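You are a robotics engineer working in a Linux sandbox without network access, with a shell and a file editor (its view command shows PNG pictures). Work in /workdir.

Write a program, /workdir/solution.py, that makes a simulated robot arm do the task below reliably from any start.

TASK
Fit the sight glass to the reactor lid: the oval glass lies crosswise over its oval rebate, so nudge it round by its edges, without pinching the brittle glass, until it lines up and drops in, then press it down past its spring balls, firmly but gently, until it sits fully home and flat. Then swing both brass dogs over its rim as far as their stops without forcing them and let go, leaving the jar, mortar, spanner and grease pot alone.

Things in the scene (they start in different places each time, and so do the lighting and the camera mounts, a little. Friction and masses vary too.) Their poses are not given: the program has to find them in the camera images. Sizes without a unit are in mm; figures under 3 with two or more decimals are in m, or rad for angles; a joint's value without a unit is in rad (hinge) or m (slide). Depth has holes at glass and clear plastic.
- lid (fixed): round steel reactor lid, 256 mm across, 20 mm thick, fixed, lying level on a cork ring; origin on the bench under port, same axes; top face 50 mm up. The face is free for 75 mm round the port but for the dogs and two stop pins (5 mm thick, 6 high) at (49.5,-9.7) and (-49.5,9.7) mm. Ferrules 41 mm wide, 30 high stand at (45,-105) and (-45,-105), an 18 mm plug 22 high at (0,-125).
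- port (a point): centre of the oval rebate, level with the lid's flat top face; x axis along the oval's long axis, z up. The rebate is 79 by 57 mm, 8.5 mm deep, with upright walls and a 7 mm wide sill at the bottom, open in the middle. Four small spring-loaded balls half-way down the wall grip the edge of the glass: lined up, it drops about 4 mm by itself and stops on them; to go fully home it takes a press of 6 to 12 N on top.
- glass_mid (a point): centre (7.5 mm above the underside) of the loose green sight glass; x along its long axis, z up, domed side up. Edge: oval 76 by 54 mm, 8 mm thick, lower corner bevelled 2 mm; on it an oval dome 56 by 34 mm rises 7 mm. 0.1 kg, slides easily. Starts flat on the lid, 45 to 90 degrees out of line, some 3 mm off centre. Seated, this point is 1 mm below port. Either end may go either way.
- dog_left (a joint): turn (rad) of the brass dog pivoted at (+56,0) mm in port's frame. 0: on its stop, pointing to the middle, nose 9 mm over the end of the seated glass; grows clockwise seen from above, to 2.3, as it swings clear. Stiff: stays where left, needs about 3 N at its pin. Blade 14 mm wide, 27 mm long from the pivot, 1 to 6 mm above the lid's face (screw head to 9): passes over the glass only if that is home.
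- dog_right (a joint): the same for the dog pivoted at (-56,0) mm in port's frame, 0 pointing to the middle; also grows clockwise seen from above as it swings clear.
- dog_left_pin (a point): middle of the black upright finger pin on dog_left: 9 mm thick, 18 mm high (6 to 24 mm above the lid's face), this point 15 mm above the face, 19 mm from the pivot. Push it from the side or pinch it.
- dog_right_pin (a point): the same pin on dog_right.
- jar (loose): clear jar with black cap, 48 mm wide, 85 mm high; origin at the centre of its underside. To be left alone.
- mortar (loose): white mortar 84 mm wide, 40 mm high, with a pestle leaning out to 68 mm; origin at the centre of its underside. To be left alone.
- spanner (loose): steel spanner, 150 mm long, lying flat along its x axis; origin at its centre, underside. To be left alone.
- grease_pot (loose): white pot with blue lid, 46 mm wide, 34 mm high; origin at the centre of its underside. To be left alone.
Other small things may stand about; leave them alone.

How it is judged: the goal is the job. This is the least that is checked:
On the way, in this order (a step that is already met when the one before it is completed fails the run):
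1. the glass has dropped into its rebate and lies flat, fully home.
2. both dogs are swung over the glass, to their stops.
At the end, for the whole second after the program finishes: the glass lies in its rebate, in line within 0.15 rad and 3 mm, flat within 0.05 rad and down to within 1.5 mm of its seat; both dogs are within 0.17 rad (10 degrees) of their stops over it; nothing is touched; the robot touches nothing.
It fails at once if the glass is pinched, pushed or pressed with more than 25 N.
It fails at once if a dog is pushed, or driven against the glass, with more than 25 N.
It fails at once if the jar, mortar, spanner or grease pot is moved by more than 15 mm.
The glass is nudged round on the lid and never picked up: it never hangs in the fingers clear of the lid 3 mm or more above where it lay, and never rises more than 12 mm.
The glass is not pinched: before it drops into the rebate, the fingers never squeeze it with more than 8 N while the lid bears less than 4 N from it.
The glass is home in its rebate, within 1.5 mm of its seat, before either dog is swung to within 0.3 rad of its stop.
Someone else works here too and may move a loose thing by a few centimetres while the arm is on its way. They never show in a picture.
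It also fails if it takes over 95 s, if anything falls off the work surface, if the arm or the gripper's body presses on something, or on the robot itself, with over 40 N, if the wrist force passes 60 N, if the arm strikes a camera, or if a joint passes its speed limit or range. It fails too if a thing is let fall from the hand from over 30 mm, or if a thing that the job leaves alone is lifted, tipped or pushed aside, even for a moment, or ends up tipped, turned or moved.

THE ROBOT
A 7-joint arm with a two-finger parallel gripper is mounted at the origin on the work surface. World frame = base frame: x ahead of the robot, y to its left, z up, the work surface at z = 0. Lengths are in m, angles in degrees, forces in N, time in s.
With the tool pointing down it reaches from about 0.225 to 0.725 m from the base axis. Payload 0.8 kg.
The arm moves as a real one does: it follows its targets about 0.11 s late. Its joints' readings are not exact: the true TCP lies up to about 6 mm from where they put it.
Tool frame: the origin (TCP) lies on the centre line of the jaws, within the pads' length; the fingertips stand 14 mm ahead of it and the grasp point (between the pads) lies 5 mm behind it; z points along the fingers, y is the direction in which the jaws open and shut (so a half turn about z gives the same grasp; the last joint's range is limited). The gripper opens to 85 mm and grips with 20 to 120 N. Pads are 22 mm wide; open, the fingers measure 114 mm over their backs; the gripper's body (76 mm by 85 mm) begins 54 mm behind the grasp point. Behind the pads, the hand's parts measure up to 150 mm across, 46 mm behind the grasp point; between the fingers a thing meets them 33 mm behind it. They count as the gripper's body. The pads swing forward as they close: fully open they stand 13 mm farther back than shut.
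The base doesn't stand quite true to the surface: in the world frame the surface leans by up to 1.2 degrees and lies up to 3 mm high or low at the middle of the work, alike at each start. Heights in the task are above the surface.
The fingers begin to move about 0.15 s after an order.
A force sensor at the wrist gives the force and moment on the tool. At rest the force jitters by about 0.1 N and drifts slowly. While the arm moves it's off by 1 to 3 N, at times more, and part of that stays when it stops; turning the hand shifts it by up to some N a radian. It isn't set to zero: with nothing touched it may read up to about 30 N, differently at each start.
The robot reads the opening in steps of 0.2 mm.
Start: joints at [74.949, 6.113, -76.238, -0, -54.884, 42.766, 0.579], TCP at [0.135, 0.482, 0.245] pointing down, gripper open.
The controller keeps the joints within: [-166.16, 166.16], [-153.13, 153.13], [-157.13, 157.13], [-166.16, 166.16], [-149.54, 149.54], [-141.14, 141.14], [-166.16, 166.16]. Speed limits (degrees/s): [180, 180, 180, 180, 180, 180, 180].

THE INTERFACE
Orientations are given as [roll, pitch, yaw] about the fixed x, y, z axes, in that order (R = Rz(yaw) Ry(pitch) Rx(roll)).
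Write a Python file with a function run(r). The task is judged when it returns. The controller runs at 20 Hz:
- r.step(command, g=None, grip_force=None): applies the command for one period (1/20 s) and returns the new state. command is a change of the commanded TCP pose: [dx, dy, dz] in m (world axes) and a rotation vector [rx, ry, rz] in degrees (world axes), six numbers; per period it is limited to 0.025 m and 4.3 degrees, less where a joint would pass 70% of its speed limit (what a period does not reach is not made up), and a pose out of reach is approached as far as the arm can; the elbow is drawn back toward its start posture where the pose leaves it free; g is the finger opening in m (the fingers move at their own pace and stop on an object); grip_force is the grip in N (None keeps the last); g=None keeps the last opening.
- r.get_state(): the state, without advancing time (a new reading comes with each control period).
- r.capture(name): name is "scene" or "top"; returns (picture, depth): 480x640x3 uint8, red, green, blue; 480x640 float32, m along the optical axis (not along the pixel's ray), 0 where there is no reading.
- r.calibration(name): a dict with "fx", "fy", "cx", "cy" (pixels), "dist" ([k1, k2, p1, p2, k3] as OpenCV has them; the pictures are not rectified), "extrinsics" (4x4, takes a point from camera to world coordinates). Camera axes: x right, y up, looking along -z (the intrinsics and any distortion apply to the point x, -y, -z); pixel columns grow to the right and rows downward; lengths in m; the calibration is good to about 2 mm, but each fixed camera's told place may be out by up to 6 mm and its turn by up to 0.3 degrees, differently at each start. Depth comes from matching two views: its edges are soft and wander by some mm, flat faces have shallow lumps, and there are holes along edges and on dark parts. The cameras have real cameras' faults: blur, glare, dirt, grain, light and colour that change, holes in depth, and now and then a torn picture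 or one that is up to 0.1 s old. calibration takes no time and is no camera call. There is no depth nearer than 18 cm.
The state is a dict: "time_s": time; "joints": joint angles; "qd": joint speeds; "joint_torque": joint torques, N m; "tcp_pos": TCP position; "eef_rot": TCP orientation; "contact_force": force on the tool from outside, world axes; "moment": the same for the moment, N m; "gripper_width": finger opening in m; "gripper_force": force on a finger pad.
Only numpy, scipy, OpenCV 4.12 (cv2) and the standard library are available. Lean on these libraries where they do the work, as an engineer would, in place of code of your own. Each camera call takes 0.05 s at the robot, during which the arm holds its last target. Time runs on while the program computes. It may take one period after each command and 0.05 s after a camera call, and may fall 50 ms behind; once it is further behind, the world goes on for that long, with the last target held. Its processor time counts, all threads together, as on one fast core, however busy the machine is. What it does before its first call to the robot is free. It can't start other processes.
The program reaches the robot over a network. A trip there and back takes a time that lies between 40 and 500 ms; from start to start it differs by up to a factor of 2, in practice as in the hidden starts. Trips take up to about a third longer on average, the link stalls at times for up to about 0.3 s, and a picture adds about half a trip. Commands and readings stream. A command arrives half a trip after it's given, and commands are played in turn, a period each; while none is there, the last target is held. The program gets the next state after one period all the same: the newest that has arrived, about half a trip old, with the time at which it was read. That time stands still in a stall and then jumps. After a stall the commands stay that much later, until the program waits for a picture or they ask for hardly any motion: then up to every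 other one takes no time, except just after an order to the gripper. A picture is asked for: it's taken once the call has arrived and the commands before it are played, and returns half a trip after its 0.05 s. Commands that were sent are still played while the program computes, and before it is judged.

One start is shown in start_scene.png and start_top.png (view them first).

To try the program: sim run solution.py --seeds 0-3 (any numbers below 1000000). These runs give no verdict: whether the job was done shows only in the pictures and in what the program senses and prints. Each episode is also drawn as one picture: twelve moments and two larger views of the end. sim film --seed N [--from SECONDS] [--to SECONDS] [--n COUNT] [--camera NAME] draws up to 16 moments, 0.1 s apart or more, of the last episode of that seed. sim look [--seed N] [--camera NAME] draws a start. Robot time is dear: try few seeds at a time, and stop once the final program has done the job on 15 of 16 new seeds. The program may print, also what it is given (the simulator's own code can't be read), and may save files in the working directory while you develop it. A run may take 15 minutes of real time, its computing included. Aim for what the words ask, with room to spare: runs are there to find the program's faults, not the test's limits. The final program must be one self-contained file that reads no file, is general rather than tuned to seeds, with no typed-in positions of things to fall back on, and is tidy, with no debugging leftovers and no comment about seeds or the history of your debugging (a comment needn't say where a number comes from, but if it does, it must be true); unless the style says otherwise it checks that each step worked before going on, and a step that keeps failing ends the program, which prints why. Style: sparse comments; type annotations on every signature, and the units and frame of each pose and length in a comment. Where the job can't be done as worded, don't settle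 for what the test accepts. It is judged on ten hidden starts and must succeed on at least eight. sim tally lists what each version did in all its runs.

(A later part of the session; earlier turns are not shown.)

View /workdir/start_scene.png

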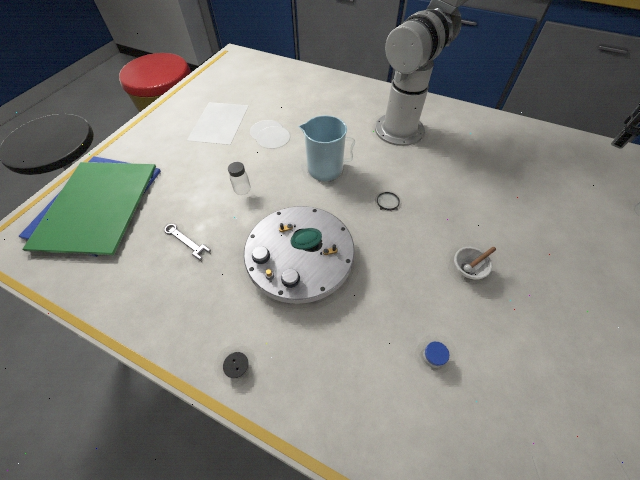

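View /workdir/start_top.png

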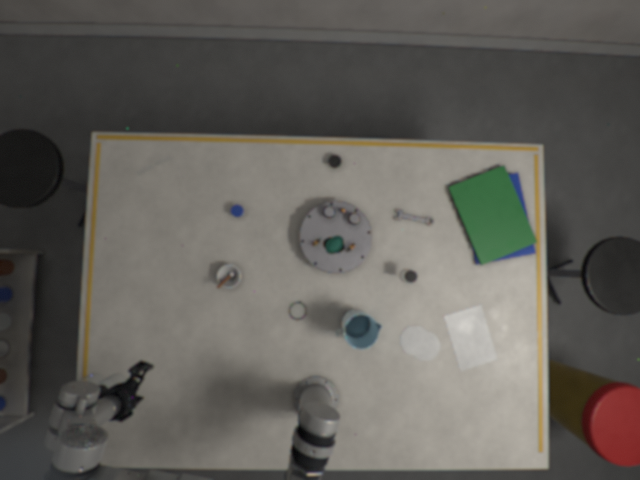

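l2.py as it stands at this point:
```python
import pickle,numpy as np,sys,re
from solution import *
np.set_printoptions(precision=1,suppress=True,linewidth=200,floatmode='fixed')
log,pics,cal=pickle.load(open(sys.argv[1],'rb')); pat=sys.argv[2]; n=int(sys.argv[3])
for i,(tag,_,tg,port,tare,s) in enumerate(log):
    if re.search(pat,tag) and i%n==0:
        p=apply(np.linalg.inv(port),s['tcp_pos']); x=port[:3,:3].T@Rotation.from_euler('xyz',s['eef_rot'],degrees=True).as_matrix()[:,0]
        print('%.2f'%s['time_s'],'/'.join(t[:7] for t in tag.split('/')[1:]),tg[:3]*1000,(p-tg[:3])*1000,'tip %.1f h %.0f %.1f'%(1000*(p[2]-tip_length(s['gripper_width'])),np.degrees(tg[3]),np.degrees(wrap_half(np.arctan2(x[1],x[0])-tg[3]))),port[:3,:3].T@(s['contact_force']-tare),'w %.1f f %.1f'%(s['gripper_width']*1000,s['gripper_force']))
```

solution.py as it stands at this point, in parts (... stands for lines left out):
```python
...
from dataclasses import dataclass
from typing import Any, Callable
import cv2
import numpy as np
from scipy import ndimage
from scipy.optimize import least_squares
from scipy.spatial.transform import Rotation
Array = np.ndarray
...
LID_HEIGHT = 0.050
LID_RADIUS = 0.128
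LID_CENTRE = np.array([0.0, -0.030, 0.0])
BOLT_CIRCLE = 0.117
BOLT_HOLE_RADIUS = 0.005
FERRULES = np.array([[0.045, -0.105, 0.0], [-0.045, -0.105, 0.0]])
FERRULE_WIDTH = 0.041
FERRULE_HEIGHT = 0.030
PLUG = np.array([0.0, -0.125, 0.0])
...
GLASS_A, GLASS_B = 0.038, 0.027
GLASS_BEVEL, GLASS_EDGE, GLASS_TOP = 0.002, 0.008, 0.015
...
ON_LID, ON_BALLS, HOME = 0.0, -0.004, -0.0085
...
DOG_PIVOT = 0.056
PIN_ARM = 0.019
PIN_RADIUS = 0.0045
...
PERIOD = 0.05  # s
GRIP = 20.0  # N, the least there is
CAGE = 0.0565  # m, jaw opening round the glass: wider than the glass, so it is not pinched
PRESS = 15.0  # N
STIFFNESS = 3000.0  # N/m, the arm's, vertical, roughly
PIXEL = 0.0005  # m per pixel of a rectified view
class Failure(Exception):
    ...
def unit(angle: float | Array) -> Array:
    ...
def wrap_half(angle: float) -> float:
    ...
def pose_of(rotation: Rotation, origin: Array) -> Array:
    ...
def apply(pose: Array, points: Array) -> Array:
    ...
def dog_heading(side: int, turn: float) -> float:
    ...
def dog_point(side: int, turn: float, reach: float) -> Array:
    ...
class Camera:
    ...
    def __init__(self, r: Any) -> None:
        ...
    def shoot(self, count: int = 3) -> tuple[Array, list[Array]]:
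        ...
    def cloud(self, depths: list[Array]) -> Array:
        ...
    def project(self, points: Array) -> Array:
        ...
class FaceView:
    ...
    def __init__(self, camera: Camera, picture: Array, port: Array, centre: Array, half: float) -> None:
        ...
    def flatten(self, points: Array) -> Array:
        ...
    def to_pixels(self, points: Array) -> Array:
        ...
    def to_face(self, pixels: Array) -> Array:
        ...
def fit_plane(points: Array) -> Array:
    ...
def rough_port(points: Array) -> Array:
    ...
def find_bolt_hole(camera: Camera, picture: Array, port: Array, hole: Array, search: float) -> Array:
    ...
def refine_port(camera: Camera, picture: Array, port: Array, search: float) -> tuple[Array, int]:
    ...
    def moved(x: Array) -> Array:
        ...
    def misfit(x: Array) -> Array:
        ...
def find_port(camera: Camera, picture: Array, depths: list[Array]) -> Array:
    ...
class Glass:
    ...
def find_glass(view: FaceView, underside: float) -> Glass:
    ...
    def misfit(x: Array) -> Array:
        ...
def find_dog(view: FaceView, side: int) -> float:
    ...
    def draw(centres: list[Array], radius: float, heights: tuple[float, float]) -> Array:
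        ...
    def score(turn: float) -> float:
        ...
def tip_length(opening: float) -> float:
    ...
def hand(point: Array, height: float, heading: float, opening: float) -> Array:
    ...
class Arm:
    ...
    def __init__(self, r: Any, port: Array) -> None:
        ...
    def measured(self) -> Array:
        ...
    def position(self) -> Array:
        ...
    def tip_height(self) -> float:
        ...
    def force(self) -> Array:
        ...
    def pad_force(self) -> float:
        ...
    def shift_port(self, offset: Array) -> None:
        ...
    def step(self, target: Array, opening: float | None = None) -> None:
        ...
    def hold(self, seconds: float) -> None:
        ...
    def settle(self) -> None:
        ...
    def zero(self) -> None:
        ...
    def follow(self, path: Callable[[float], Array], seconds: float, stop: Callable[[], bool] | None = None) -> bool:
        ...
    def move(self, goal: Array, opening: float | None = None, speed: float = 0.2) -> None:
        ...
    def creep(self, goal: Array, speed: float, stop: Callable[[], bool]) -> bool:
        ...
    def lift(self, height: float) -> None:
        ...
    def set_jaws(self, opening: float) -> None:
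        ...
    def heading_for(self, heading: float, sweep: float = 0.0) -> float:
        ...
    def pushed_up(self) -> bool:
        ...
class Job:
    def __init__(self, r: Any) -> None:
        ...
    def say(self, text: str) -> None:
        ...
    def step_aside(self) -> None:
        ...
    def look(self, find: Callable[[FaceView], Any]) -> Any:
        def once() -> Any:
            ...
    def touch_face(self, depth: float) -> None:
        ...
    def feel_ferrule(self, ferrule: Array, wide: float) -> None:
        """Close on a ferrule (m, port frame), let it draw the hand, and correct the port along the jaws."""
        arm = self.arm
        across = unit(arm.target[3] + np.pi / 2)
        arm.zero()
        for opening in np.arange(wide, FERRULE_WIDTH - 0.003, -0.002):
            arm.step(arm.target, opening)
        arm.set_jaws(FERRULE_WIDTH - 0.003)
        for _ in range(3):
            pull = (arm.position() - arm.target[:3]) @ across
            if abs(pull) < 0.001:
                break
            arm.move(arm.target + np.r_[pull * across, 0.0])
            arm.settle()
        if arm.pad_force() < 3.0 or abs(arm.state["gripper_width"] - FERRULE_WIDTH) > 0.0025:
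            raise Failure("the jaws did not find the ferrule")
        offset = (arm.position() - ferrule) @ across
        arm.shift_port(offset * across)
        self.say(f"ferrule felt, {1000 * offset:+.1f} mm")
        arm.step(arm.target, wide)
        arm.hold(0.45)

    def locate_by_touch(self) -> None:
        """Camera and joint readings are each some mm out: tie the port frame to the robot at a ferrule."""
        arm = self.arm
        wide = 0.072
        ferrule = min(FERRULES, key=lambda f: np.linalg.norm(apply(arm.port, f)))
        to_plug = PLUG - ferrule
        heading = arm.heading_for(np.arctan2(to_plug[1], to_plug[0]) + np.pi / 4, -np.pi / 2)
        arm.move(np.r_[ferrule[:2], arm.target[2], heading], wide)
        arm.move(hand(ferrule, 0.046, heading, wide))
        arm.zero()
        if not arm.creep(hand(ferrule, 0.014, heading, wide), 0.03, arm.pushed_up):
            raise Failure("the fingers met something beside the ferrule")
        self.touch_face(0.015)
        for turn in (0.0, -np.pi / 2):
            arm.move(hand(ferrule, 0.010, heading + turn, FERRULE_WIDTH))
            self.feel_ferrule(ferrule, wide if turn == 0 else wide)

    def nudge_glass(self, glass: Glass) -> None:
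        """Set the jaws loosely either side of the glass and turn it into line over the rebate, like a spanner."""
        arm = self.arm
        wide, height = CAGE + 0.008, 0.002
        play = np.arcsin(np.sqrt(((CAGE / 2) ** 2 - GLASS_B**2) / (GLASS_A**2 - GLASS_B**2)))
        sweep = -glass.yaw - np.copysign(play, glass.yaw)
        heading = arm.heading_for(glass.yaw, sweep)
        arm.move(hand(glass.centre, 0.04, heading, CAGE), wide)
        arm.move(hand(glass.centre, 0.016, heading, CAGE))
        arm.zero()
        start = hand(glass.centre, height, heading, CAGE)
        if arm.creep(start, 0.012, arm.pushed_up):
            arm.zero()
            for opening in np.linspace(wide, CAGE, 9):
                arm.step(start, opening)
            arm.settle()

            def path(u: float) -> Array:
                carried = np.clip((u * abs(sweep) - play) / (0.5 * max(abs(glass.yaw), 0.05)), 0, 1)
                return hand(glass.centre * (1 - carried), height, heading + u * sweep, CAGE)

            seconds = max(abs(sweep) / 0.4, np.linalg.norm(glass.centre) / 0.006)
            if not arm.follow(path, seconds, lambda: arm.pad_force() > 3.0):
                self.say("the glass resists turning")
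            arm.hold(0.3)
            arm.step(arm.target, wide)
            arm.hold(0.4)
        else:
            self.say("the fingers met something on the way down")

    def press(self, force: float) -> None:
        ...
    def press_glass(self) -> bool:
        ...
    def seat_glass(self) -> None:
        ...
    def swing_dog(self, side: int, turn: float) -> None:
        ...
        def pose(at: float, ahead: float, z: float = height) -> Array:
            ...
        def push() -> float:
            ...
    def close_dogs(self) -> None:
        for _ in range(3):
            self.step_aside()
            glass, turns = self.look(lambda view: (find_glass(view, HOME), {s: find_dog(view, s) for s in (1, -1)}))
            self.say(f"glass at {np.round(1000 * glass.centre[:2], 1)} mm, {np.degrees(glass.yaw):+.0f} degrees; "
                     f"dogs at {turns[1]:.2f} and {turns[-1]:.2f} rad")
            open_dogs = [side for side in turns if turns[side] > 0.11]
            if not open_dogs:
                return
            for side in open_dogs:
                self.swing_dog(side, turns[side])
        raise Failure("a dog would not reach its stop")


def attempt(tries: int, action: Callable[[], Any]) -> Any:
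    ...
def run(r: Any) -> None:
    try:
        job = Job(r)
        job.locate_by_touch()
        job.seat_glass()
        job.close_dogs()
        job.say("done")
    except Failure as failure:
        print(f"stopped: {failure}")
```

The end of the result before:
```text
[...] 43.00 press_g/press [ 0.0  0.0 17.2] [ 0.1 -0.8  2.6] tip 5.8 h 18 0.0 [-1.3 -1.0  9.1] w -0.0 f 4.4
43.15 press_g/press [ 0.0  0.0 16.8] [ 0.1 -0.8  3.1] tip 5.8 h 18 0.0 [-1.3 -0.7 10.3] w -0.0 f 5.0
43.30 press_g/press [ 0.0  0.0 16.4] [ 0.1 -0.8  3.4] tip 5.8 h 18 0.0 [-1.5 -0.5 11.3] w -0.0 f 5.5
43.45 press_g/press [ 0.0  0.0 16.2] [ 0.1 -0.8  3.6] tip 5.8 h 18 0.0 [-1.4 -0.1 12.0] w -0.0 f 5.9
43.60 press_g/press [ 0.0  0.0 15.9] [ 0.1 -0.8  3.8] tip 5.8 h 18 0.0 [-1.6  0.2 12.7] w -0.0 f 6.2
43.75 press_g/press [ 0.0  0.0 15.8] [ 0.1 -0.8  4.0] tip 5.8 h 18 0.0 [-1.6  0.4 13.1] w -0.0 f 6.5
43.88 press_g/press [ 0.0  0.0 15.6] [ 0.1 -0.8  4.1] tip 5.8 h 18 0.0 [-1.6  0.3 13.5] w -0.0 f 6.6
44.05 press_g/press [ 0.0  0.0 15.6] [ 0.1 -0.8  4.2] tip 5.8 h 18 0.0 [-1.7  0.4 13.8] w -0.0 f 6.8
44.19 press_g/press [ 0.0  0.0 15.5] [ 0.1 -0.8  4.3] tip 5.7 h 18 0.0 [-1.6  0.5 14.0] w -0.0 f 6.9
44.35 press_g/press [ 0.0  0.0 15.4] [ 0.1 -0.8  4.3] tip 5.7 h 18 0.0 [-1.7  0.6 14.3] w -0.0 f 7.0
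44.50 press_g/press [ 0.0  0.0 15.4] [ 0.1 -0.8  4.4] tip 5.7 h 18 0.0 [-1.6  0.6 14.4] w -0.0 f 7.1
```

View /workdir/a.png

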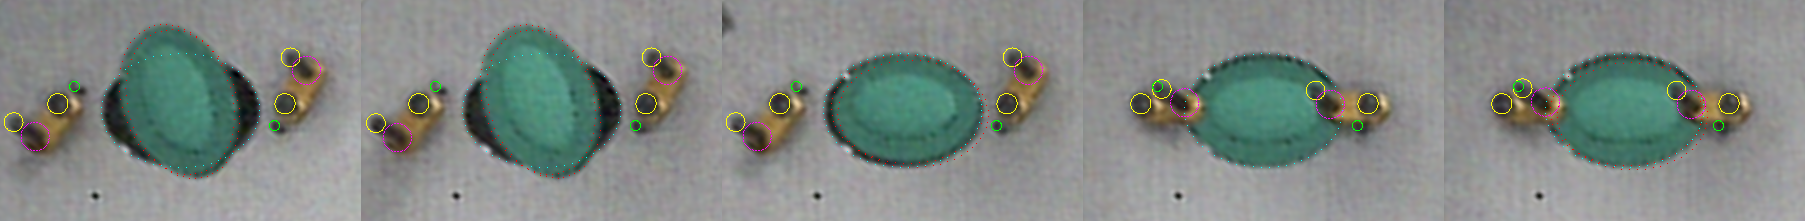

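```bash
cd /workdir; python3 l2.py data/r97033.pkl 'swing|feel' 3; sim film --seed 0 --from 26 --to 33.5 --n 12 --camera scene; sim film --seed 0 --camera x
```

```text
10.67 feel_fe/zero/settle/hold [ -45.0 -105.0   22.4] [ 0.6 -0.9  0.6] tip 17.3 h 21 0.0 [-0.3 -0.6  0.9] w 72.1 f 0.0
10.82 feel_fe/zero/settle/hold [ -45.0 -105.0   22.4] [0.4 0.1 0.1] tip 16.8 h 21 0.0 [-0.7 -0.0  0.1] w 72.1 f 0.0
10.97 feel_fe/zero/settle/hold [ -45.0 -105.0   22.4] [ 0.3  0.4 -0.3] tip 16.4 h 21 0.0 [-0.3  0.0 -0.1] w 72.1 f 0.0
11.12 feel_fe [ -45.0 -105.0   22.4] [ 0.5 -0.3  0.5] tip 17.2 h 21 0.0 [-0.2  0.0  0.3] w 72.1 f 0.0
11.28 feel_fe [ -45.0 -105.0   22.4] [ 0.4 -0.1  0.2] tip 16.9 h 21 0.0 [-0.1  0.3  0.2] w 72.1 f 0.0
11.42 feel_fe [ -45.0 -105.0   22.4] [-0.1 -0.1  0.3] tip 16.2 h 21 -0.0 [-0.5  0.1 -0.3] w 69.5 f 0.0
11.57 feel_fe [ -45.0 -105.0   22.4] [-0.1 -0.1  0.4] tip 14.5 h 21 -0.0 [-0.0  0.1  0.2] w 62.9 f 0.0
11.72 feel_fe [ -45.0 -105.0   22.4] [-0.2  0.1  0.2] tip 12.9 h 21 -0.0 [-0.1  0.1  0.2] w 56.9 f 0.0
11.87 feel_fe [ -45.0 -105.0   22.4] [-0.2 -0.1  0.4] tip 12.0 h 21 -0.0 [-0.2  0.2  0.2] w 51.6 f 0.0
12.03 feel_fe/set_jaw/hold [ -45.0 -105.0   22.4] [ 0.2 -1.3  0.9] tip 11.4 h 21 -0.0 [ 0.3 -2.7 -0.7] w 44.8 f 0.4
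12.18 feel_fe/set_jaw/hold [ -45.0 -105.0   22.4] [ 0.9 -3.0  1.7] tip 11.6 h 21 -0.0 [ 1.7 -3.2 -4.1] w 40.2 f 21.2
12.50 feel_fe/set_jaw/settle/hold [ -45.0 -105.0   22.4] [ 0.9 -3.0  1.7] tip 11.6 h 21 -0.0 [ 1.8 -3.8 -0.0] w 40.2 f 21.6
12.65 feel_fe/move [ -45.0 -105.0   22.4] [ 0.9 -3.0  1.7] tip 11.6 h 21 -0.0 [ 2.2 -4.7 -0.7] w 40.2 f 21.6
12.79 feel_fe/move/follow [ -44.4 -106.4   22.4] [ 0.3 -1.5  1.7] tip 11.6 h 21 -0.0 [ 2.4 -4.8 -0.6] w 40.2 f 21.6
13.12 feel_fe/settle/hold [ -43.9 -107.9   22.4] [-0.2 -0.2  1.6] tip 11.5 h 21 -0.0 [ 1.6 -0.9  4.5] w 40.2 f 21.8
13.27 feel_fe/hold [ -45.0 -104.9   22.4] [-0.2 -0.2  1.6] tip 11.5 h 21 -0.0 [ 1.7 -0.2  5.9] w 40.2 f 21.9
13.41 feel_fe/hold [ -45.0 -104.9   22.4] [-0.8  0.6  1.3] tip 11.5 h 21 0.0 [ 1.3 -2.7  1.6] w 42.7 f 0.0
13.57 feel_fe/hold [ -45.0 -104.9   22.4] [-2.7  4.1 -2.9] tip 11.9 h 21 -0.0 [ 0.0  0.7 -0.2] w 65.6 f 0.0
15.68 feel_fe/zero/settle/hold [ -45.0 -105.0   22.4] [-1.6  0.9 -2.2] tip 14.4 h -69 0.1 [-0.5 -2.2  0.1] w 72.1 f 0.0
15.83 feel_fe/zero/settle/hold [ -45.0 -105.0   22.4] [-1.1  0.5 -1.3] tip 15.4 h -69 -0.0 [-0.3 -2.0  0.3] w 72.1 f 0.0
15.98 feel_fe/zero/settle/hold [ -45.0 -105.0   22.4] [-0.6  0.4 -0.7] tip 15.9 h -69 -0.0 [-0.4 -1.8  0.2] w 72.1 f 0.0
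16.13 feel_fe/zero/settle/hold [ -45.0 -105.0   22.4] [-0.5  0.1 -0.2] tip 16.4 h -69 -0.0 [-0.6 -1.8  0.1] w 72.1 f 0.0
16.27 feel_fe/zero/settle/hold [ -45.0 -105.0   22.4] [-0.3 -0.1  0.1] tip 16.8 h -69 -0.0 [-0.6 -1.7  0.3] w 72.1 f 0.0
16.40 feel_fe [ -45.0 -105.0   22.4] [-0.3 -0.1  0.1] tip 16.8 h -69 -0.0 [0.0 0.1 0.1] w 72.1 f 0.0
16.58 feel_fe [ -45.0 -105.0   22.4] [-0.3 -0.2  0.2] tip 16.9 h -69 -0.0 [ 0.2 -0.1  0.1] w 72.1 f 0.0
16.73 feel_fe [ -45.0 -105.0   22.4] [-0.0 -0.2  0.2] tip 16.9 h -69 -0.0 [ 0.4  0.0 -0.0] w 72.1 f 0.0
16.88 feel_fe [ -45.0 -105.0   22.4] [-0.0 -0.1  0.2] tip 15.1 h -69 -0.0 [ 0.2 -0.1  0.0] w 66.1 f 0.0
17.03 feel_fe [ -45.0 -105.0   22.4] [ 0.0 -0.1  0.2] tip 13.5 h -69 -0.0 [ 0.1 -0.1  0.2] w 59.5 f 0.0
17.18 feel_fe [ -45.0 -105.0   22.4] [ 0.0 -0.1  0.2] tip 12.2 h -69 -0.0 [ 0.1 -0.0  0.1] w 53.5 f 0.0
17.33 feel_fe/set_jaw/hold [ -45.0 -105.0   22.4] [0.9 0.0 0.4] tip 11.4 h -69 0.0 [0.9 0.4 2.1] w 47.6 f 1.5
17.48 feel_fe/set_jaw/hold [ -45.0 -105.0   22.4] [3.7 1.0 1.1] tip 11.2 h -69 0.1 [4.0 2.0 4.9] w 41.6 f 3.9
17.87 feel_fe/set_jaw/settle/hold [ -45.0 -105.0   22.4] [4.0 1.1 1.3] tip 11.2 h -69 0.2 [4.1 2.7 3.7] w 40.4 f 20.7
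18.02 feel_fe/move [ -45.0 -105.0   22.4] [4.0 1.1 1.3] tip 11.2 h -69 0.2 [4.1 2.9 3.6] w 40.4 f 20.7
18.17 feel_fe/move/follow [ -43.6 -104.5   22.4] [2.7 0.6 1.3] tip 11.2 h -69 0.2 [4.4 2.8 3.7] w 40.4 f 20.7
18.57 feel_fe/settle/hold [ -41.2 -103.5   22.4] [ 0.2 -0.4  1.3] tip 11.2 h -69 0.1 [1.4 2.3 4.7] w 40.4 f 20.7
18.72 feel_fe [ -45.1 -105.0   22.4] [ 0.2 -0.4  1.3] tip 11.2 h -69 0.1 [1.5 2.4 5.5] w 40.4 f 20.7
18.87 feel_fe/hold [ -45.1 -105.0   22.4] [ 0.2 -0.4  1.3] tip 11.2 h -69 0.1 [1.6 2.3 5.5] w 40.4 f 20.7
19.01 feel_fe/hold [ -45.1 -105.0   22.4] [-2.9 -1.1 -0.8] tip 11.5 h -69 -0.2 [-1.4  0.5 -0.7] w 54.8 f 0.0
19.18 feel_fe/hold [ -45.1 -105.0   22.4] [-1.9 -1.7 -0.1] tip 16.6 h -69 -0.1 [ 0.5 -0.0  0.6] w 71.9 f 0.0
46.96 swing_d/lift/move/follow [-48.2  35.7  99.0] [-0.2 -0.2 -0.2] tip 84.8 h 18 0.0 [-0.3 -0.1 -0.0] w 0.0 f 0.0
47.10 swing_d/move/follow [-48.1  35.7  98.9] [-0.3 -0.2  0.0] tip 85.0 h 18 0.2 [-0.2 -0.1  0.3] w 0.0 f 0.0
47.26 swing_d/move/follow [-46.4  35.4  98.2] [-2.0  0.1  0.8] tip 84.7 h 16 1.7 [-0.0 -0.3  0.0] w 9.6 f 0.0
47.41 swing_d/move/follow [-42.8  34.8  96.6] [-4.2  1.0  1.8] tip 84.2 h 12 3.4 [ 0.3 -0.3  0.7] w 20.0 f 0.0
47.55 swing_d/move/follow [-37.7  33.9  94.3] [-6.2  2.1  1.7] tip 81.8 h 5 5.4 [-0.1 -0.5 -0.8] w 20.0 f 0.0
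47.70 swing_d/move/follow [-31.1  32.8  91.3] [-7.4  2.2  2.4] tip 79.6 h -2 6.8 [-0.3 -0.2 -0.1] w 20.0 f 0.0
47.86 swing_d/move/follow [-23.5  31.6  87.9] [-8.0  2.5  2.6] tip 76.3 h -12 7.6 [ 0.5 -1.4 -0.3] w 20.0 f 0.0
48.00 swing_d/move/follow [-15.0  30.1  84.1] [-9.2  2.8  3.1] tip 73.0 h -22 9.0 [ 0.4 -0.5  0.7] w 20.0 f 0.0
48.14 swing_d/move/follow [-5.9 28.6 80.0] [-10.3   3.0   3.5] tip 69.3 h -33 10.3 [ 0.1 -1.5 -0.6] w 20.0 f 0.0
48.30 swing_d/move/follow [ 3.6 27.0 75.7] [-10.2   2.9   3.3] tip 64.9 h -44 10.2 [-0.7 -1.4  0.3] w 20.0 f 0.0
48.46 swing_d/move/follow [13.2 25.4 71.4] [-10.2   2.8   3.1] tip 60.4 h -56 10.1 [ 0.3 -1.8 -1.0] w 20.0 f 0.0
48.61 swing_d/move/follow [22.6 23.8 67.2] [-10.2   2.5   3.1] tip 56.1 h -67 10.2 [-2.8 -2.9  0.9] w 20.0 f 0.0
48.76 swing_d/move/follow [31.7 22.3 63.1] [-10.0   2.5   2.8] tip 51.7 h -78 9.8 [-1.8 -2.3 -1.0] w 20.0 f 0.0
48.91 swing_d/move/follow [40.2 20.9 59.3] [-9.5  2.4  2.5] tip 47.6 h -88 9.2 [-2.2 -2.8 -0.3] w 20.0 f 0.0
49.06 swing_d/move/follow [47.8 19.6 55.8] [-8.9  2.2  2.0] tip 43.7 h -97 8.3 [-2.6 -3.4  0.5] w 20.0 f 0.0
49.21 swing_d/move/follow [54.4 18.5 52.9] [-7.9  2.1  1.5] tip 40.2 h -105 7.1 [-0.3 -1.2  0.4] w 20.0 f 0.0
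49.36 swing_d/move/follow [59.5 17.7 50.6] [-6.8  1.9  0.8] tip 37.3 h -112 5.7 [-1.3 -1.7  0.6] w 20.0 f 0.0
49.51 swing_d/move/follow [63.1 17.1 49.0] [-5.4  1.6  0.1] tip 34.9 h -116 4.0 [-3.0 -2.0  0.4] w 20.0 f 0.0
49.66 swing_d/move/follow [64.8 16.8 48.2] [-3.8  1.3 -0.7] tip 33.4 h -118 2.0 [-1.8 -1.8  0.3] w 20.0 f 0.0
49.98 swing_d/zero/settle/hold [64.9 16.8 48.2] [-1.0 -0.2 -0.2] tip 33.8 h -118 -0.0 [-2.2 -2.0  0.2] w 20.0 f 0.0
50.12 swing_d/zero/settle/hold [64.9 16.8 48.2] [-0.6 -0.2 -0.0] tip 34.0 h -118 -0.0 [-2.1 -1.9  0.1] w 20.0 f 0.0
50.27 swing_d/zero/settle/hold [64.9 16.8 48.2] [-0.4 -0.2  0.1] tip 34.1 h -118 -0.0 [-2.1 -2.0  0.0] w 20.0 f 0.0
50.43 swing_d/creep/follow [64.9 16.8 46.2] [-0.3 -0.3  2.2] tip 34.2 h -118 -0.0 [-0.1  0.2  0.0] w 20.0 f 0.0
50.58 swing_d/creep/follow [64.9 16.8 43.2] [ 1.0 -1.6  4.5] tip 33.5 h -118 0.0 [ 0.2 -0.3  0.4] w 20.0 f 0.0
50.73 swing_d/creep/follow [64.9 16.8 40.2] [ 0.2 -0.3  2.9] tip 28.9 h -118 0.0 [0.4 0.1 0.5] w 20.0 f 0.0
50.88 swing_d/creep/follow [64.9 16.8 38.2] [ 0.2 -0.3  2.0] tip 26.0 h -118 0.0 [0.3 0.7 0.2] w 20.0 f 0.0
51.03 swing_d/creep/follow [64.9 16.8 36.2] [ 0.2 -0.4  2.7] tip 24.7 h -118 0.0 [ 0.2 -0.1  0.3] w 20.0 f 0.0
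51.18 swing_d/creep/follow [64.9 16.8 33.2] [ 0.3 -0.4  3.8] tip 22.8 h -118 0.0 [ 0.0 -0.1  0.5] w 20.0 f 0.0
51.33 swing_d/creep/follow [64.9 16.8 30.2] [ 0.1 -0.1  3.6] tip 19.6 h -118 0.0 [0.1 0.0 0.4] w 20.0 f 0.0
51.48 swing_d/creep/follow [64.9 16.8 27.2] [ 0.2 -0.1  3.7] tip 16.7 h -118 -0.0 [ 0.5 -0.1  0.1] w 20.0 f 0.0
51.63 swing_d/move/follow [64.4 17.0 26.2] [ 0.7 -0.4  1.5] tip 13.5 h -118 -0.0 [0.3 0.1 0.4] w 20.0 f 0.0
51.77 swing_d/move/follow [60.6 19.1 26.2] [ 4.1 -1.6 -0.6] tip 11.4 h -118 0.0 [ 0.0 -0.1 -0.0] w 20.0 f 0.0
51.93 swing_d/follow [58.6 19.6 26.2] [ 2.6 -0.5 -1.0] tip 11.0 h -114 -3.8 [-0.3  0.9 -0.7] w 20.0 f 0.0
52.08 swing_d/follow [56.4 19.8 26.2] [ 2.8 -0.6 -0.3] tip 11.7 h -107 -5.5 [ 0.4  0.5 -0.4] w 20.0 f 0.0
52.23 swing_d/follow [54.3 19.7 26.2] [ 4.4 -1.4 -0.3] tip 11.7 h -101 -5.7 [ 3.6 -0.5 -0.9] w 20.0 f 1.2
52.38 swing_d/follow [52.1 19.4 26.2] [ 5.4 -1.4 -0.2] tip 11.8 h -95 -5.7 [ 3.0 -0.8 -2.0] w 20.0 f 1.6
52.53 swing_d/follow [50.0 18.8 26.2] [ 5.6 -0.7 -0.2] tip 11.8 h -88 -5.6 [ 3.4 -1.0 -1.0] w 20.0 f 1.7
52.67 swing_d/follow [47.9 18.1 26.2] [ 5.9  0.1 -0.2] tip 11.8 h -82 -6.3 [ 5.0 -0.5 -1.3] w 20.0 f 1.7
52.83 swing_d/follow [46.0 17.0 26.2] [ 5.7  0.8 -0.3] tip 11.7 h -76 -5.6 [ 4.5 -0.3 -0.5] w 20.0 f 1.8
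52.98 swing_d/follow [44.1 15.8 26.2] [ 5.5  1.6 -0.3] tip 11.7 h -69 -5.6 [4.1 1.3 0.6] w 20.0 f 1.9
53.13 swing_d/follow [42.5 14.4 26.2] [ 5.2  2.3 -0.3] tip 11.7 h -63 -5.6 [5.3 1.6 0.5] w 20.0 f 1.9
53.28 swing_d/follow [40.9 12.8 26.2] [ 4.7  3.0 -0.3] tip 11.7 h -57 -5.6 [3.4 1.5 0.8] w 20.0 f 1.8
53.43 swing_d/follow [39.6 11.1 26.2] [ 4.3  3.6 -0.3] tip 11.7 h -50 -5.6 [4.7 2.3 1.6] w 20.0 f 1.7
53.58 swing_d/follow [38.5  9.2 26.2] [ 3.8  4.2 -0.3] tip 11.7 h -44 -5.6 [4.5 2.7 0.3] w 20.0 f 1.7
53.73 swing_d/follow [37.6  7.2 26.2] [ 3.4  4.7 -0.3] tip 11.7 h -38 -5.6 [4.5 3.1 2.0] w 20.0 f 1.7
53.88 swing_d/follow [36.9  5.1 26.2] [ 2.9  5.2 -0.3] tip 11.7 h -31 -5.6 [3.6 3.0 1.8] w 20.0 f 1.7
54.03 swing_d/follow [36.4  3.0 26.2] [ 2.5  5.6 -0.3] tip 11.7 h -25 -5.6 [4.1 3.8 3.0] w 20.0 f 1.7
54.18 swing_d/follow [36.2  0.8 26.2] [ 1.9  6.0 -0.3] tip 11.7 h -18 -5.7 [3.0 4.3 3.2] w 20.0 f 1.7
54.33 swing_d/follow [36.3 -1.4 26.2] [ 1.4  6.5 -0.4] tip 11.6 h -12 -6.0 [3.0 4.4 2.9] w 20.0 f 1.8
54.48 swing_d/hold [36.5 -3.6 26.2] [ 0.8  6.8 -0.4] tip 11.6 h -6 -6.0 [2.3 5.0 3.2] w 20.0 f 1.8
54.63 swing_d/hold [36.5 -3.6 26.2] [ 0.5  5.0 -0.4] tip 11.6 h -6 -0.9 [1.5 4.8 4.0] w 20.0 f 1.8
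54.78 swing_d/creep/follow [36.5 -3.6 26.2] [-0.0  3.7 -0.4] tip 11.6 h -6 -0.1 [1.3 5.4 4.0] w 20.0 f 2.0
54.93 swing_d/creep/follow [36.6 -4.3 26.2] [-0.8  2.9 -0.3] tip 11.7 h -5 -0.4 [0.5 5.6 3.6] w 20.0 f 2.0
55.08 swing_d/creep/follow [36.6 -5.1 26.2] [-1.2  2.0 -0.4] tip 11.6 h -5 -0.5 [-0.8  6.1  3.3] w 20.0 f 2.0
55.23 swing_d/creep/follow [36.7 -5.8 26.2] [-1.1  1.3 -0.8] tip 11.2 h -4 -0.4 [-1.0  5.4  2.2] w 20.0 f 1.8
55.38 swing_d/creep/follow [36.7 -6.6 26.2] [-1.1  1.3 -0.8] tip 11.2 h -4 -0.4 [-0.9  5.8  2.5] w 20.0 f 2.1
55.52 swing_d/creep/follow [36.7 -7.3 26.2] [-1.0  2.0 -0.9] tip 11.1 h -3 -0.4 [-1.0  6.7  3.0] w 20.0 f 2.5
55.68 swing_d/creep/follow [36.8 -8.0 26.2] [-1.0  2.7 -0.9] tip 11.1 h -3 -0.4 [-1.0  7.3  3.4] w 20.0 f 2.9
55.83 swing_d/creep/follow [36.8 -8.8 26.2] [-1.0  3.4 -0.9] tip 11.1 h -2 -0.4 [-0.4  8.3  3.8] w 20.0 f 3.3
55.98 swing_d/creep/follow [36.8 -9.5 26.2] [-0.9  4.0 -1.0] tip 11.0 h -2 -0.4 [-0.7  9.1  4.3] w 20.0 f 3.6
56.13 swing_d/hold [36.9 -9.8 26.2] [-0.9  4.3 -1.0] tip 11.0 h -2 -0.1 [-0.5  9.6  4.7] w 20.0 f 4.0
56.28 swing_d/move/follow [36.9 -9.8 26.2] [-0.9  4.2 -1.0] tip 11.0 h -2 0.0 [-0.5  9.8  4.7] w 20.0 f 4.1
56.43 swing_d/move/follow [36.5 -5.7 25.7] [-0.5  0.2 -0.5] tip 11.0 h -2 0.1 [-0.4  9.6  4.7] w 20.0 f 4.1
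56.58 swing_d/lift/move [36.1 -1.7 25.2] [-0.1 -3.7  0.1] tip 11.1 h -2 0.0 [-0.2  6.4  3.4] w 20.0 f 2.6
56.73 swing_d/lift/move/follow [36.1 -1.7 27.6] [-0.1 -3.5 -2.2] tip 11.2 h -2 -0.0 [-0.3  3.9  1.9] w 20.0 f 1.2
56.88 swing_d/lift/move/follow [36.1 -1.7 36.6] [ 1.0 -3.3 -9.2] tip 13.2 h -2 -0.0 [ 2.5  1.6 -0.6] w 20.0 f 0.0
57.03 swing_d/lift/move/follow [36.1 -1.7 45.6] [ 0.6 -1.9 -8.3] tip 23.1 h -2 -0.0 [2.0 2.6 0.3] w 20.0 f 0.0
57.17 swing_d/move/follow [36.1 -1.7 48.0] [ 0.8 -1.8 -2.0] tip 31.9 h -2 0.0 [2.2 1.5 0.0] w 20.0 f 0.0
57.33 swing_d/move/follow [35.0 -1.8 48.0] [ 1.6 -0.5  0.1] tip 34.0 h -3 1.2 [1.7 1.2 0.1] w 20.0 f 0.0
57.48 swing_d/move/follow [32.0 -2.2 48.0] [ 4.0 -0.2  0.4] tip 34.2 h -7 3.3 [2.5 0.8 0.1] w 20.0 f 0.0
57.62 swing_d/move/follow [27.2 -2.8 48.0] [ 5.7 -0.6  1.3] tip 35.1 h -13 5.5 [ 1.8  1.7 -0.6] w 20.0 f 0.0
57.77 swing_d/move/follow [21.0 -3.5 48.0] [ 7.0 -0.1  1.3] tip 35.1 h -20 7.2 [2.3 1.5 0.5] w 20.0 f 0.0
57.93 swing_d/move/follow [13.6 -4.4 48.0] [ 7.7 -0.1  1.3] tip 35.2 h -30 8.2 [2.8 0.7 0.2] w 20.0 f 0.0
58.08 swing_d/move/follow [ 5.2 -5.4 48.1] [ 8.5 -0.1  1.4] tip 35.2 h -40 9.2 [2.2 0.3 0.5] w 20.0 f 0.0
58.23 swing_d/move/follow [-3.7 -6.5 48.1] [ 9.1 -0.0  1.4] tip 35.3 h -51 9.9 [2.1 0.3 0.4] w 20.0 f 0.0
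58.38 swing_d/move/follow [-13.0  -7.7  48.1] [ 9.4 -0.0  1.4] tip 35.3 h -62 10.3 [2.5 0.9 1.9] w 20.0 f 0.0
58.53 swing_d/move/follow [-22.4  -8.8  48.1] [ 9.5 -0.0  1.5] tip 35.4 h -74 10.5 [ 0.3  1.2 -0.1] w 20.0 f 0.0
58.68 swing_d/move/follow [-31.6  -9.9  48.1] [ 9.3 -0.1  1.5] tip 35.5 h -85 10.3 [2.1 1.5 0.2] w 20.0 f 0.0
58.83 swing_d/move/follow [-40.3 -11.0  48.1] [ 8.9 -0.2  1.5] tip 35.5 h -96 9.8 [ 1.2 -0.7  0.6] w 20.0 f 0.0
58.98 swing_d/move/follow [-48.4 -12.0  48.1] [ 8.3 -0.2  1.6] tip 35.5 h -106 9.0 [0.9 0.4 0.9] w 20.0 f 0.0
59.13 swing_d/move/follow [-55.4 -12.8  48.2] [ 7.4 -0.4  1.6] tip 35.5 h -115 7.9 [-0.1 -0.8  0.8] w 20.0 f 0.0
59.27 swing_d/move/follow [-61.2 -13.5  48.2] [ 6.6 -0.5  1.6] tip 35.6 h -122 7.0 [ 0.9  0.5 -0.5] w 20.0 f 0.0
59.42 swing_d/move/follow [-65.4 -14.1  48.2] [ 5.2 -0.6  1.6] tip 35.6 h -127 5.2 [-0.2 -0.1  0.3] w 20.0 f 0.0
59.58 swing_d/move/follow [-67.9 -14.4  48.2] [ 3.5 -0.8  1.6] tip 35.6 h -130 3.1 [-0.1  0.6 -0.1] w 20.0 f 0.0
59.90 swing_d/zero/settle/hold [-68.4 -14.4  48.2] [ 0.8 -0.4  0.6] tip 34.6 h -131 0.1 [ 0.0 -0.1 -0.0] w 20.0 f 0.0
60.05 swing_d/zero/settle/hold [-68.4 -14.4  48.2] [ 0.6 -0.3  0.4] tip 34.4 h -131 0.0 [ 0.0 -0.1 -0.1] w 20.0 f 0.0
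60.20 swing_d/creep/follow [-68.4 -14.4  47.2] [ 0.5 -0.2  1.3] tip 34.3 h -131 0.0 [0.3 0.2 0.1] w 20.0 f 0.0
60.35 swing_d/creep/follow [-68.4 -14.4  44.2] [ 0.1 -0.0  3.4] tip 33.4 h -131 -0.0 [ 0.2 -0.2  0.3] w 20.0 f 0.0
60.50 swing_d/creep/follow [-68.4 -14.4  41.2] [-0.3  0.5  3.1] tip 30.1 h -131 -0.0 [0.3 0.6 0.1] w 20.0 f 0.0
60.64 swing_d/creep/follow [-68.4 -14.4  38.2] [-0.5  0.3  2.8] tip 26.8 h -131 -0.0 [-0.0  0.2  0.2] w 20.0 f 0.0
60.80 swing_d/creep/follow [-68.4 -14.4  35.2] [-0.5  0.2  2.4] tip 23.4 h -131 -0.0 [-0.1  0.1  0.3] w 20.0 f 0.0
60.95 swing_d/creep/follow [-68.4 -14.4  32.2] [-0.6  0.1  2.4] tip 20.4 h -131 -0.0 [ 0.1 -0.1  0.4] w 20.0 f 0.0
61.09 swing_d/creep/follow [-68.4 -14.4  29.2] [-0.6  0.1  2.5] tip 17.5 h -131 -0.0 [-0.3  0.2  0.1] w 20.0 f 0.0
61.25 swing_d/move [-68.4 -14.4  26.2] [-0.7  0.0  2.4] tip 14.4 h -131 -0.1 [-0.1  0.2  0.3] w 20.0 f 0.0
61.40 swing_d/move/follow [-66.9 -15.7  26.2] [-2.3  1.6 -0.3] tip 11.7 h -131 -0.1 [-0.2  0.9  0.4] w 20.0 f 0.0
61.55 swing_d/follow [-64.2 -18.0  26.2] [-3.2  3.0 -1.7] tip 10.3 h -131 -0.0 [-0.1  0.4 -0.4] w 20.0 f 0.0
61.69 swing_d/follow [-62.2 -18.8  26.2] [-2.5  1.4 -1.2] tip 10.8 h -124 -5.1 [ 0.3  0.3 -0.6] w 20.0 f 0.0
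61.85 swing_d/follow [-60.0 -19.4  26.2] [-3.2  1.6 -0.9] tip 11.1 h -118 -6.0 [-1.0  0.6  1.1] w 20.0 f 0.5
62.00 swing_d/follow [-57.9 -19.7  26.2] [-4.7  2.6 -1.0] tip 11.0 h -112 -6.8 [-1.8  2.0  1.5] w 20.0 f 1.4
62.15 swing_d/follow [-55.7 -19.8  26.2] [-5.3  2.4 -1.0] tip 11.0 h -105 -6.9 [-3.3  1.5  2.3] w 20.0 f 1.6
62.30 swing_d/follow [-53.5 -19.6  26.2] [-5.6  1.9 -1.0] tip 11.0 h -99 -6.9 [-2.6  0.8  2.0] w 20.0 f 1.7
62.45 swing_d/follow [-51.3 -19.2  26.2] [-5.7  1.3 -1.0] tip 11.0 h -93 -6.9 [-1.4  0.6  2.0] w 20.0 f 1.7
62.60 swing_d/follow [-49.2 -18.6  26.2] [-5.7  0.7 -1.0] tip 11.0 h -86 -6.9 [-1.4  0.7  0.7] w 20.0 f 1.7
62.75 swing_d/follow [-47.2 -17.7  26.2] [-5.7  0.1 -1.0] tip 11.0 h -80 -6.9 [-3.0 -0.2  1.2] w 20.0 f 1.7
62.89 swing_d/follow [-45.3 -16.7  26.2] [-5.6 -0.6 -1.0] tip 11.0 h -73 -7.3 [-1.7  0.7  1.8] w 20.0 f 1.6
63.05 swing_d/follow [-43.5 -15.4  26.2] [-5.2 -1.1 -1.0] tip 11.0 h -67 -6.9 [-2.2  1.9  1.7] w 20.0 f 1.5
63.20 swing_d/follow [-41.9 -13.9  26.2] [-5.0 -1.6 -1.0] tip 11.0 h -61 -6.9 [-2.0  1.3  0.9] w 20.0 f 1.4
63.35 swing_d/follow [-40.5 -12.3  26.2] [-4.8 -2.1 -1.0] tip 11.0 h -54 -6.9 [-1.9  0.9 -0.0] w 20.0 f 1.3
63.50 swing_d/follow [-39.2 -10.5  26.2] [-4.6 -2.5 -1.0] tip 11.0 h -48 -6.9 [-1.0  0.8  0.9] w 20.0 f 1.3
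63.65 swing_d/follow [-38.2  -8.5  26.2] [-4.4 -3.0 -1.0] tip 11.0 h -42 -6.9 [-1.8 -0.1 -0.5] w 20.0 f 1.3
63.80 swing_d/follow [-37.3  -6.5  26.2] [-4.1 -3.4 -1.0] tip 11.0 h -35 -6.9 [-0.8 -0.6 -1.0] w 20.0 f 1.3
63.95 swing_d/follow [-36.7  -4.4  26.2] [-3.9 -3.8 -1.0] tip 11.0 h -29 -6.9 [-1.0  0.5 -0.3] w 20.0 f 1.3
64.10 swing_d/follow [-36.3  -2.2  26.2] [-3.5 -4.2 -1.0] tip 11.0 h -23 -6.9 [-0.2 -0.0 -1.5] w 20.0 f 1.3
64.25 swing_d/follow [-36.2  -0.1  26.2] [-3.1 -4.6 -1.0] tip 11.0 h -16 -6.9 [-0.9  0.4 -1.2] w 20.0 f 1.3
64.40 swing_d/follow [-36.3   2.1  26.2] [-2.7 -5.0 -0.9] tip 11.1 h -10 -6.9 [-0.2 -0.3 -1.9] w 20.0 f 1.3
64.55 swing_d/hold [-36.5   3.6  26.2] [-2.4 -4.6 -0.9] tip 11.1 h -6 -4.8 [ 0.1 -0.8 -0.8] w 20.0 f 1.3
64.69 swing_d/hold [-36.5   3.6  26.2] [-2.2 -3.3 -0.7] tip 11.3 h -6 -0.8 [ 0.7 -1.0 -1.8] w 20.0 f 1.2
64.85 swing_d/creep/follow [-36.6   3.8  26.2] [-1.6 -2.2 -0.7] tip 11.3 h -6 -0.3 [ 0.5 -1.4 -2.4] w 20.0 f 1.3
64.98 swing_d/creep/follow [-36.6   4.6  26.2] [-1.1 -1.8 -0.6] tip 11.4 h -5 -0.5 [ 0.3 -1.0 -2.4] w 20.0 f 1.3
65.14 swing_d/creep/follow [-36.6   5.3  26.2] [-0.5 -1.3 -0.3] tip 11.7 h -5 -0.5 [ 0.1 -1.3 -2.7] w 20.0 f 1.4
65.30 swing_d/creep/follow [-36.7   6.1  26.2] [-0.2 -0.8 -0.3] tip 11.7 h -4 -0.5 [ 0.8 -1.6 -2.8] w 20.0 f 1.4
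65.45 swing_d/creep/follow [-36.7   6.8  26.2] [-0.1 -1.0 -0.3] tip 11.7 h -4 -0.5 [ 1.0 -1.9 -3.5] w 20.0 f 1.5
65.57 swing_d/creep/follow [-36.7   7.5  26.2] [-0.2 -1.7 -0.3] tip 11.8 h -3 -0.6 [ 0.8 -2.5 -3.6] w 20.0 f 2.0
65.75 swing_d/creep/follow [-36.8   8.0  26.2] [-0.2 -2.1 -0.2] tip 11.8 h -3 -0.4 [ 0.8 -4.1 -5.1] w 20.0 f 2.7
65.90 swing_d/hold [-36.8   8.3  26.2] [-0.2 -2.3 -0.2] tip 11.8 h -3 -0.4 [ 0.7 -4.3 -5.2] w 20.0 f 2.8
66.04 swing_d/move [-36.8   8.3  26.2] [-0.3 -2.3 -0.2] tip 11.8 h -3 -0.1 [ 0.6 -4.9 -5.7] w 20.0 f 3.0
66.20 swing_d/move/follow [-36.9   6.7  26.1] [-0.2 -0.7 -0.2] tip 11.8 h -3 -0.0 [ 0.5 -4.8 -5.8] w 20.0 f 3.1
66.35 swing_d/move/follow [-37.2   2.6  26.0] [ 0.1  3.3 -0.1] tip 11.7 h -3 0.0 [ 0.7 -3.6 -3.8] w 20.0 f 2.5
picture: /workdir/pics/part_0_0.png
refused: cameras: scene, top
```

View /workdir/pics/part_0_0.png

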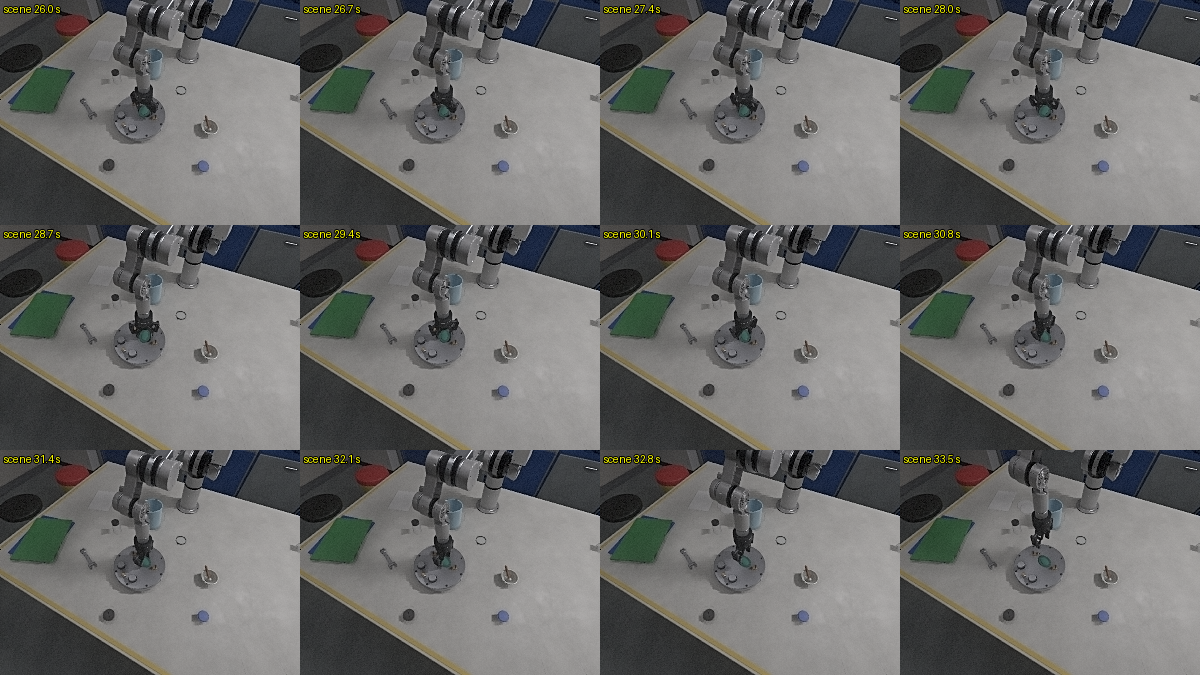

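```bash
cd /workdir; python3 - <<'E'
s=open('solution.py').read()
a=s.index("        for _ in range(3):\n            pull"); b=s.index("        if arm.pad_force() < 3.0")
s=s[:a]+s[b:]
s=s.replace('''        arm.step(arm.target, wide)
        arm.hold(0.45)

    def locate''','''        arm.move(np.r_[ferrule[:2], arm.target[2:]], wide)
        arm.hold(0.2)

    def locate''')
s=s.replace("wide if turn == 0 else wide","wide")
open('solution.py','w').write(s)
d=s+open('wrap.txt').read()
d=d.replace("""            if not arm.follow(path, seconds, lambda: arm.pad_force() > 3.0):
                self.say("the glass resists turning")
""","""            for k in range(8):
                arm.follow(lambda u: path((k+u)/8), seconds/8); arm.hold(.2); self.camera.shoot()
""").replace("        job.close_dogs()\n","")
open('dev.py','w').write(d)
E
sim run dev.py --seeds 0-3
```

```text
seed 0: ran (49.02 s, 0.06 s of it while the program computed)
  peaks (forces smoothed over 0.04 s; joint_speed as a share of its limit): {'wrist_N': 14.8, 'joint_speed': 0.43}
  printed:
      9.9 s  lid's face felt, -7.1 mm
     12.6 s  ferrule felt, -3.1 mm
     16.7 s  ferrule felt, +4.1 mm
     19.3 s  glass at [0.5 3.7] [2.1 2.5] mm, -70 degrees
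     36.6 s  glass at [ 2.2 -1.2] [ 3.7 -2.3] mm, +1 degrees
     40.1 s  lid's face felt, -0.2 mm
     45.8 s  dome 5.9 mm over the face
     47.6 s  pressed with 14.3 N, -0.7 mm from home
     47.6 s  done
    data/r97033.pkl
seed 1: stopped at 95.01 s: out of time (95.01 s)
  peaks (forces smoothed over 0.04 s; joint_speed as a share of its limit): {'wrist_N': 18.07, 'joint_speed': 0.47}
  printed:
      8.4 s  lid's face felt, -1.4 mm
     10.9 s  ferrule felt, -4.5 mm
     15.3 s  ferrule felt, +2.7 mm
     17.9 s  glass at [-0.5  1.9] [-0.9  0.1] mm, +82 degrees
     35.1 s  glass at [-0.5 -1.6] [-0.8 -3.4] mm, -2 degrees
     38.1 s  lid's face felt, +1.0 mm
     42.3 s  dome 7.4 mm over the face
     44.5 s  pressed with 14.4 N, -1.1 mm from home
     45.7 s  pressed with 17.3 N, -1.2 mm from home
     58.5 s  glass at [-0.2 -1.8] [-0.5 -3.7] mm, -0 degrees
     61.8 s  lid's face felt, -0.0 mm
     66.2 s  dome 5.5 mm over the face
     68.1 s  pressed with 14.3 N, -1.1 mm from home
     69.3 s  pressed with 17.3 N, -1.2 mm from home
     82.0 s  glass at [-0.2 -2. ] [-0.4 -3.8] mm, -0 degrees
     85.2 s  lid's face felt, +0.0 mm
     89.7 s  dome 5.5 mm over the face
     91.6 s  pressed with 14.5 N, -1.1 mm from home
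     92.7 s  pressed with 17.2 N, -1.2 mm from home
seed 2: ran (47.08 s, 0.07 s of it while the program computed)
  peaks (forces smoothed over 0.04 s; joint_speed as a share of its limit): {'wrist_N': 14.27, 'joint_speed': 0.44}
  printed:
      9.2 s  lid's face felt, +1.0 mm
     12.2 s  ferrule felt, -2.1 mm
     16.2 s  ferrule felt, -1.9 mm
     18.8 s  glass at [-1.1  2.9] [0.4 1.4] mm, +50 degrees
     34.6 s  glass at [ 0.6 -1.6] [ 2.1 -3.1] mm, +0 degrees
     38.0 s  lid's face felt, +0.1 mm
     43.8 s  dome 5.7 mm over the face
     45.7 s  pressed with 14.4 N, -1.0 mm from home
     45.7 s  done
    data/r15785.pkl
seed 3: stopped at 95.01 s: out of time (95.01 s)
  peaks (forces smoothed over 0.04 s; joint_speed as a share of its limit): {'wrist_N': 18.46, 'joint_speed': 0.44}
  printed:
      9.3 s  lid's face felt, -2.2 mm
     12.0 s  ferrule felt, -0.4 mm
     16.2 s  ferrule felt, +1.9 mm
     18.9 s  glass at [-3.2  1.3] [-2.4 -0.7] mm, +61 degrees
     36.3 s  glass at [-0.1 -2. ] [ 0.8 -4. ] mm, -3 degrees
     39.6 s  lid's face felt, +1.0 mm
     45.2 s  dome 5.6 mm over the face
     46.9 s  pressed with 14.4 N, -1.1 mm from home
     48.0 s  pressed with 17.4 N, -1.2 mm from home
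     61.8 s  glass at [ 0.7 -2.7] [ 1.6 -4.7] mm, +1 degrees
     65.1 s  lid's face felt, +0.0 mm
     69.8 s  dome 5.5 mm over the face
     71.6 s  pressed with 14.4 N, -1.2 mm from home
     73.0 s  pressed with 17.6 N, -1.2 mm from home
     86.9 s  glass at [ 0.7 -2.9] [ 1.6 -4.9] mm, +1 degrees
     90.3 s  lid's face felt, +0.0 mm
seed 0 drawn, picture: /workdir/pics/film_12_0.png
seed 1 drawn, picture: /workdir/pics/film_12_1.png
seed 2 drawn, picture: /workdir/pics/film_12_2.png
seed 3 drawn, picture: /workdir/pics/film_12_3.png
4 run
```

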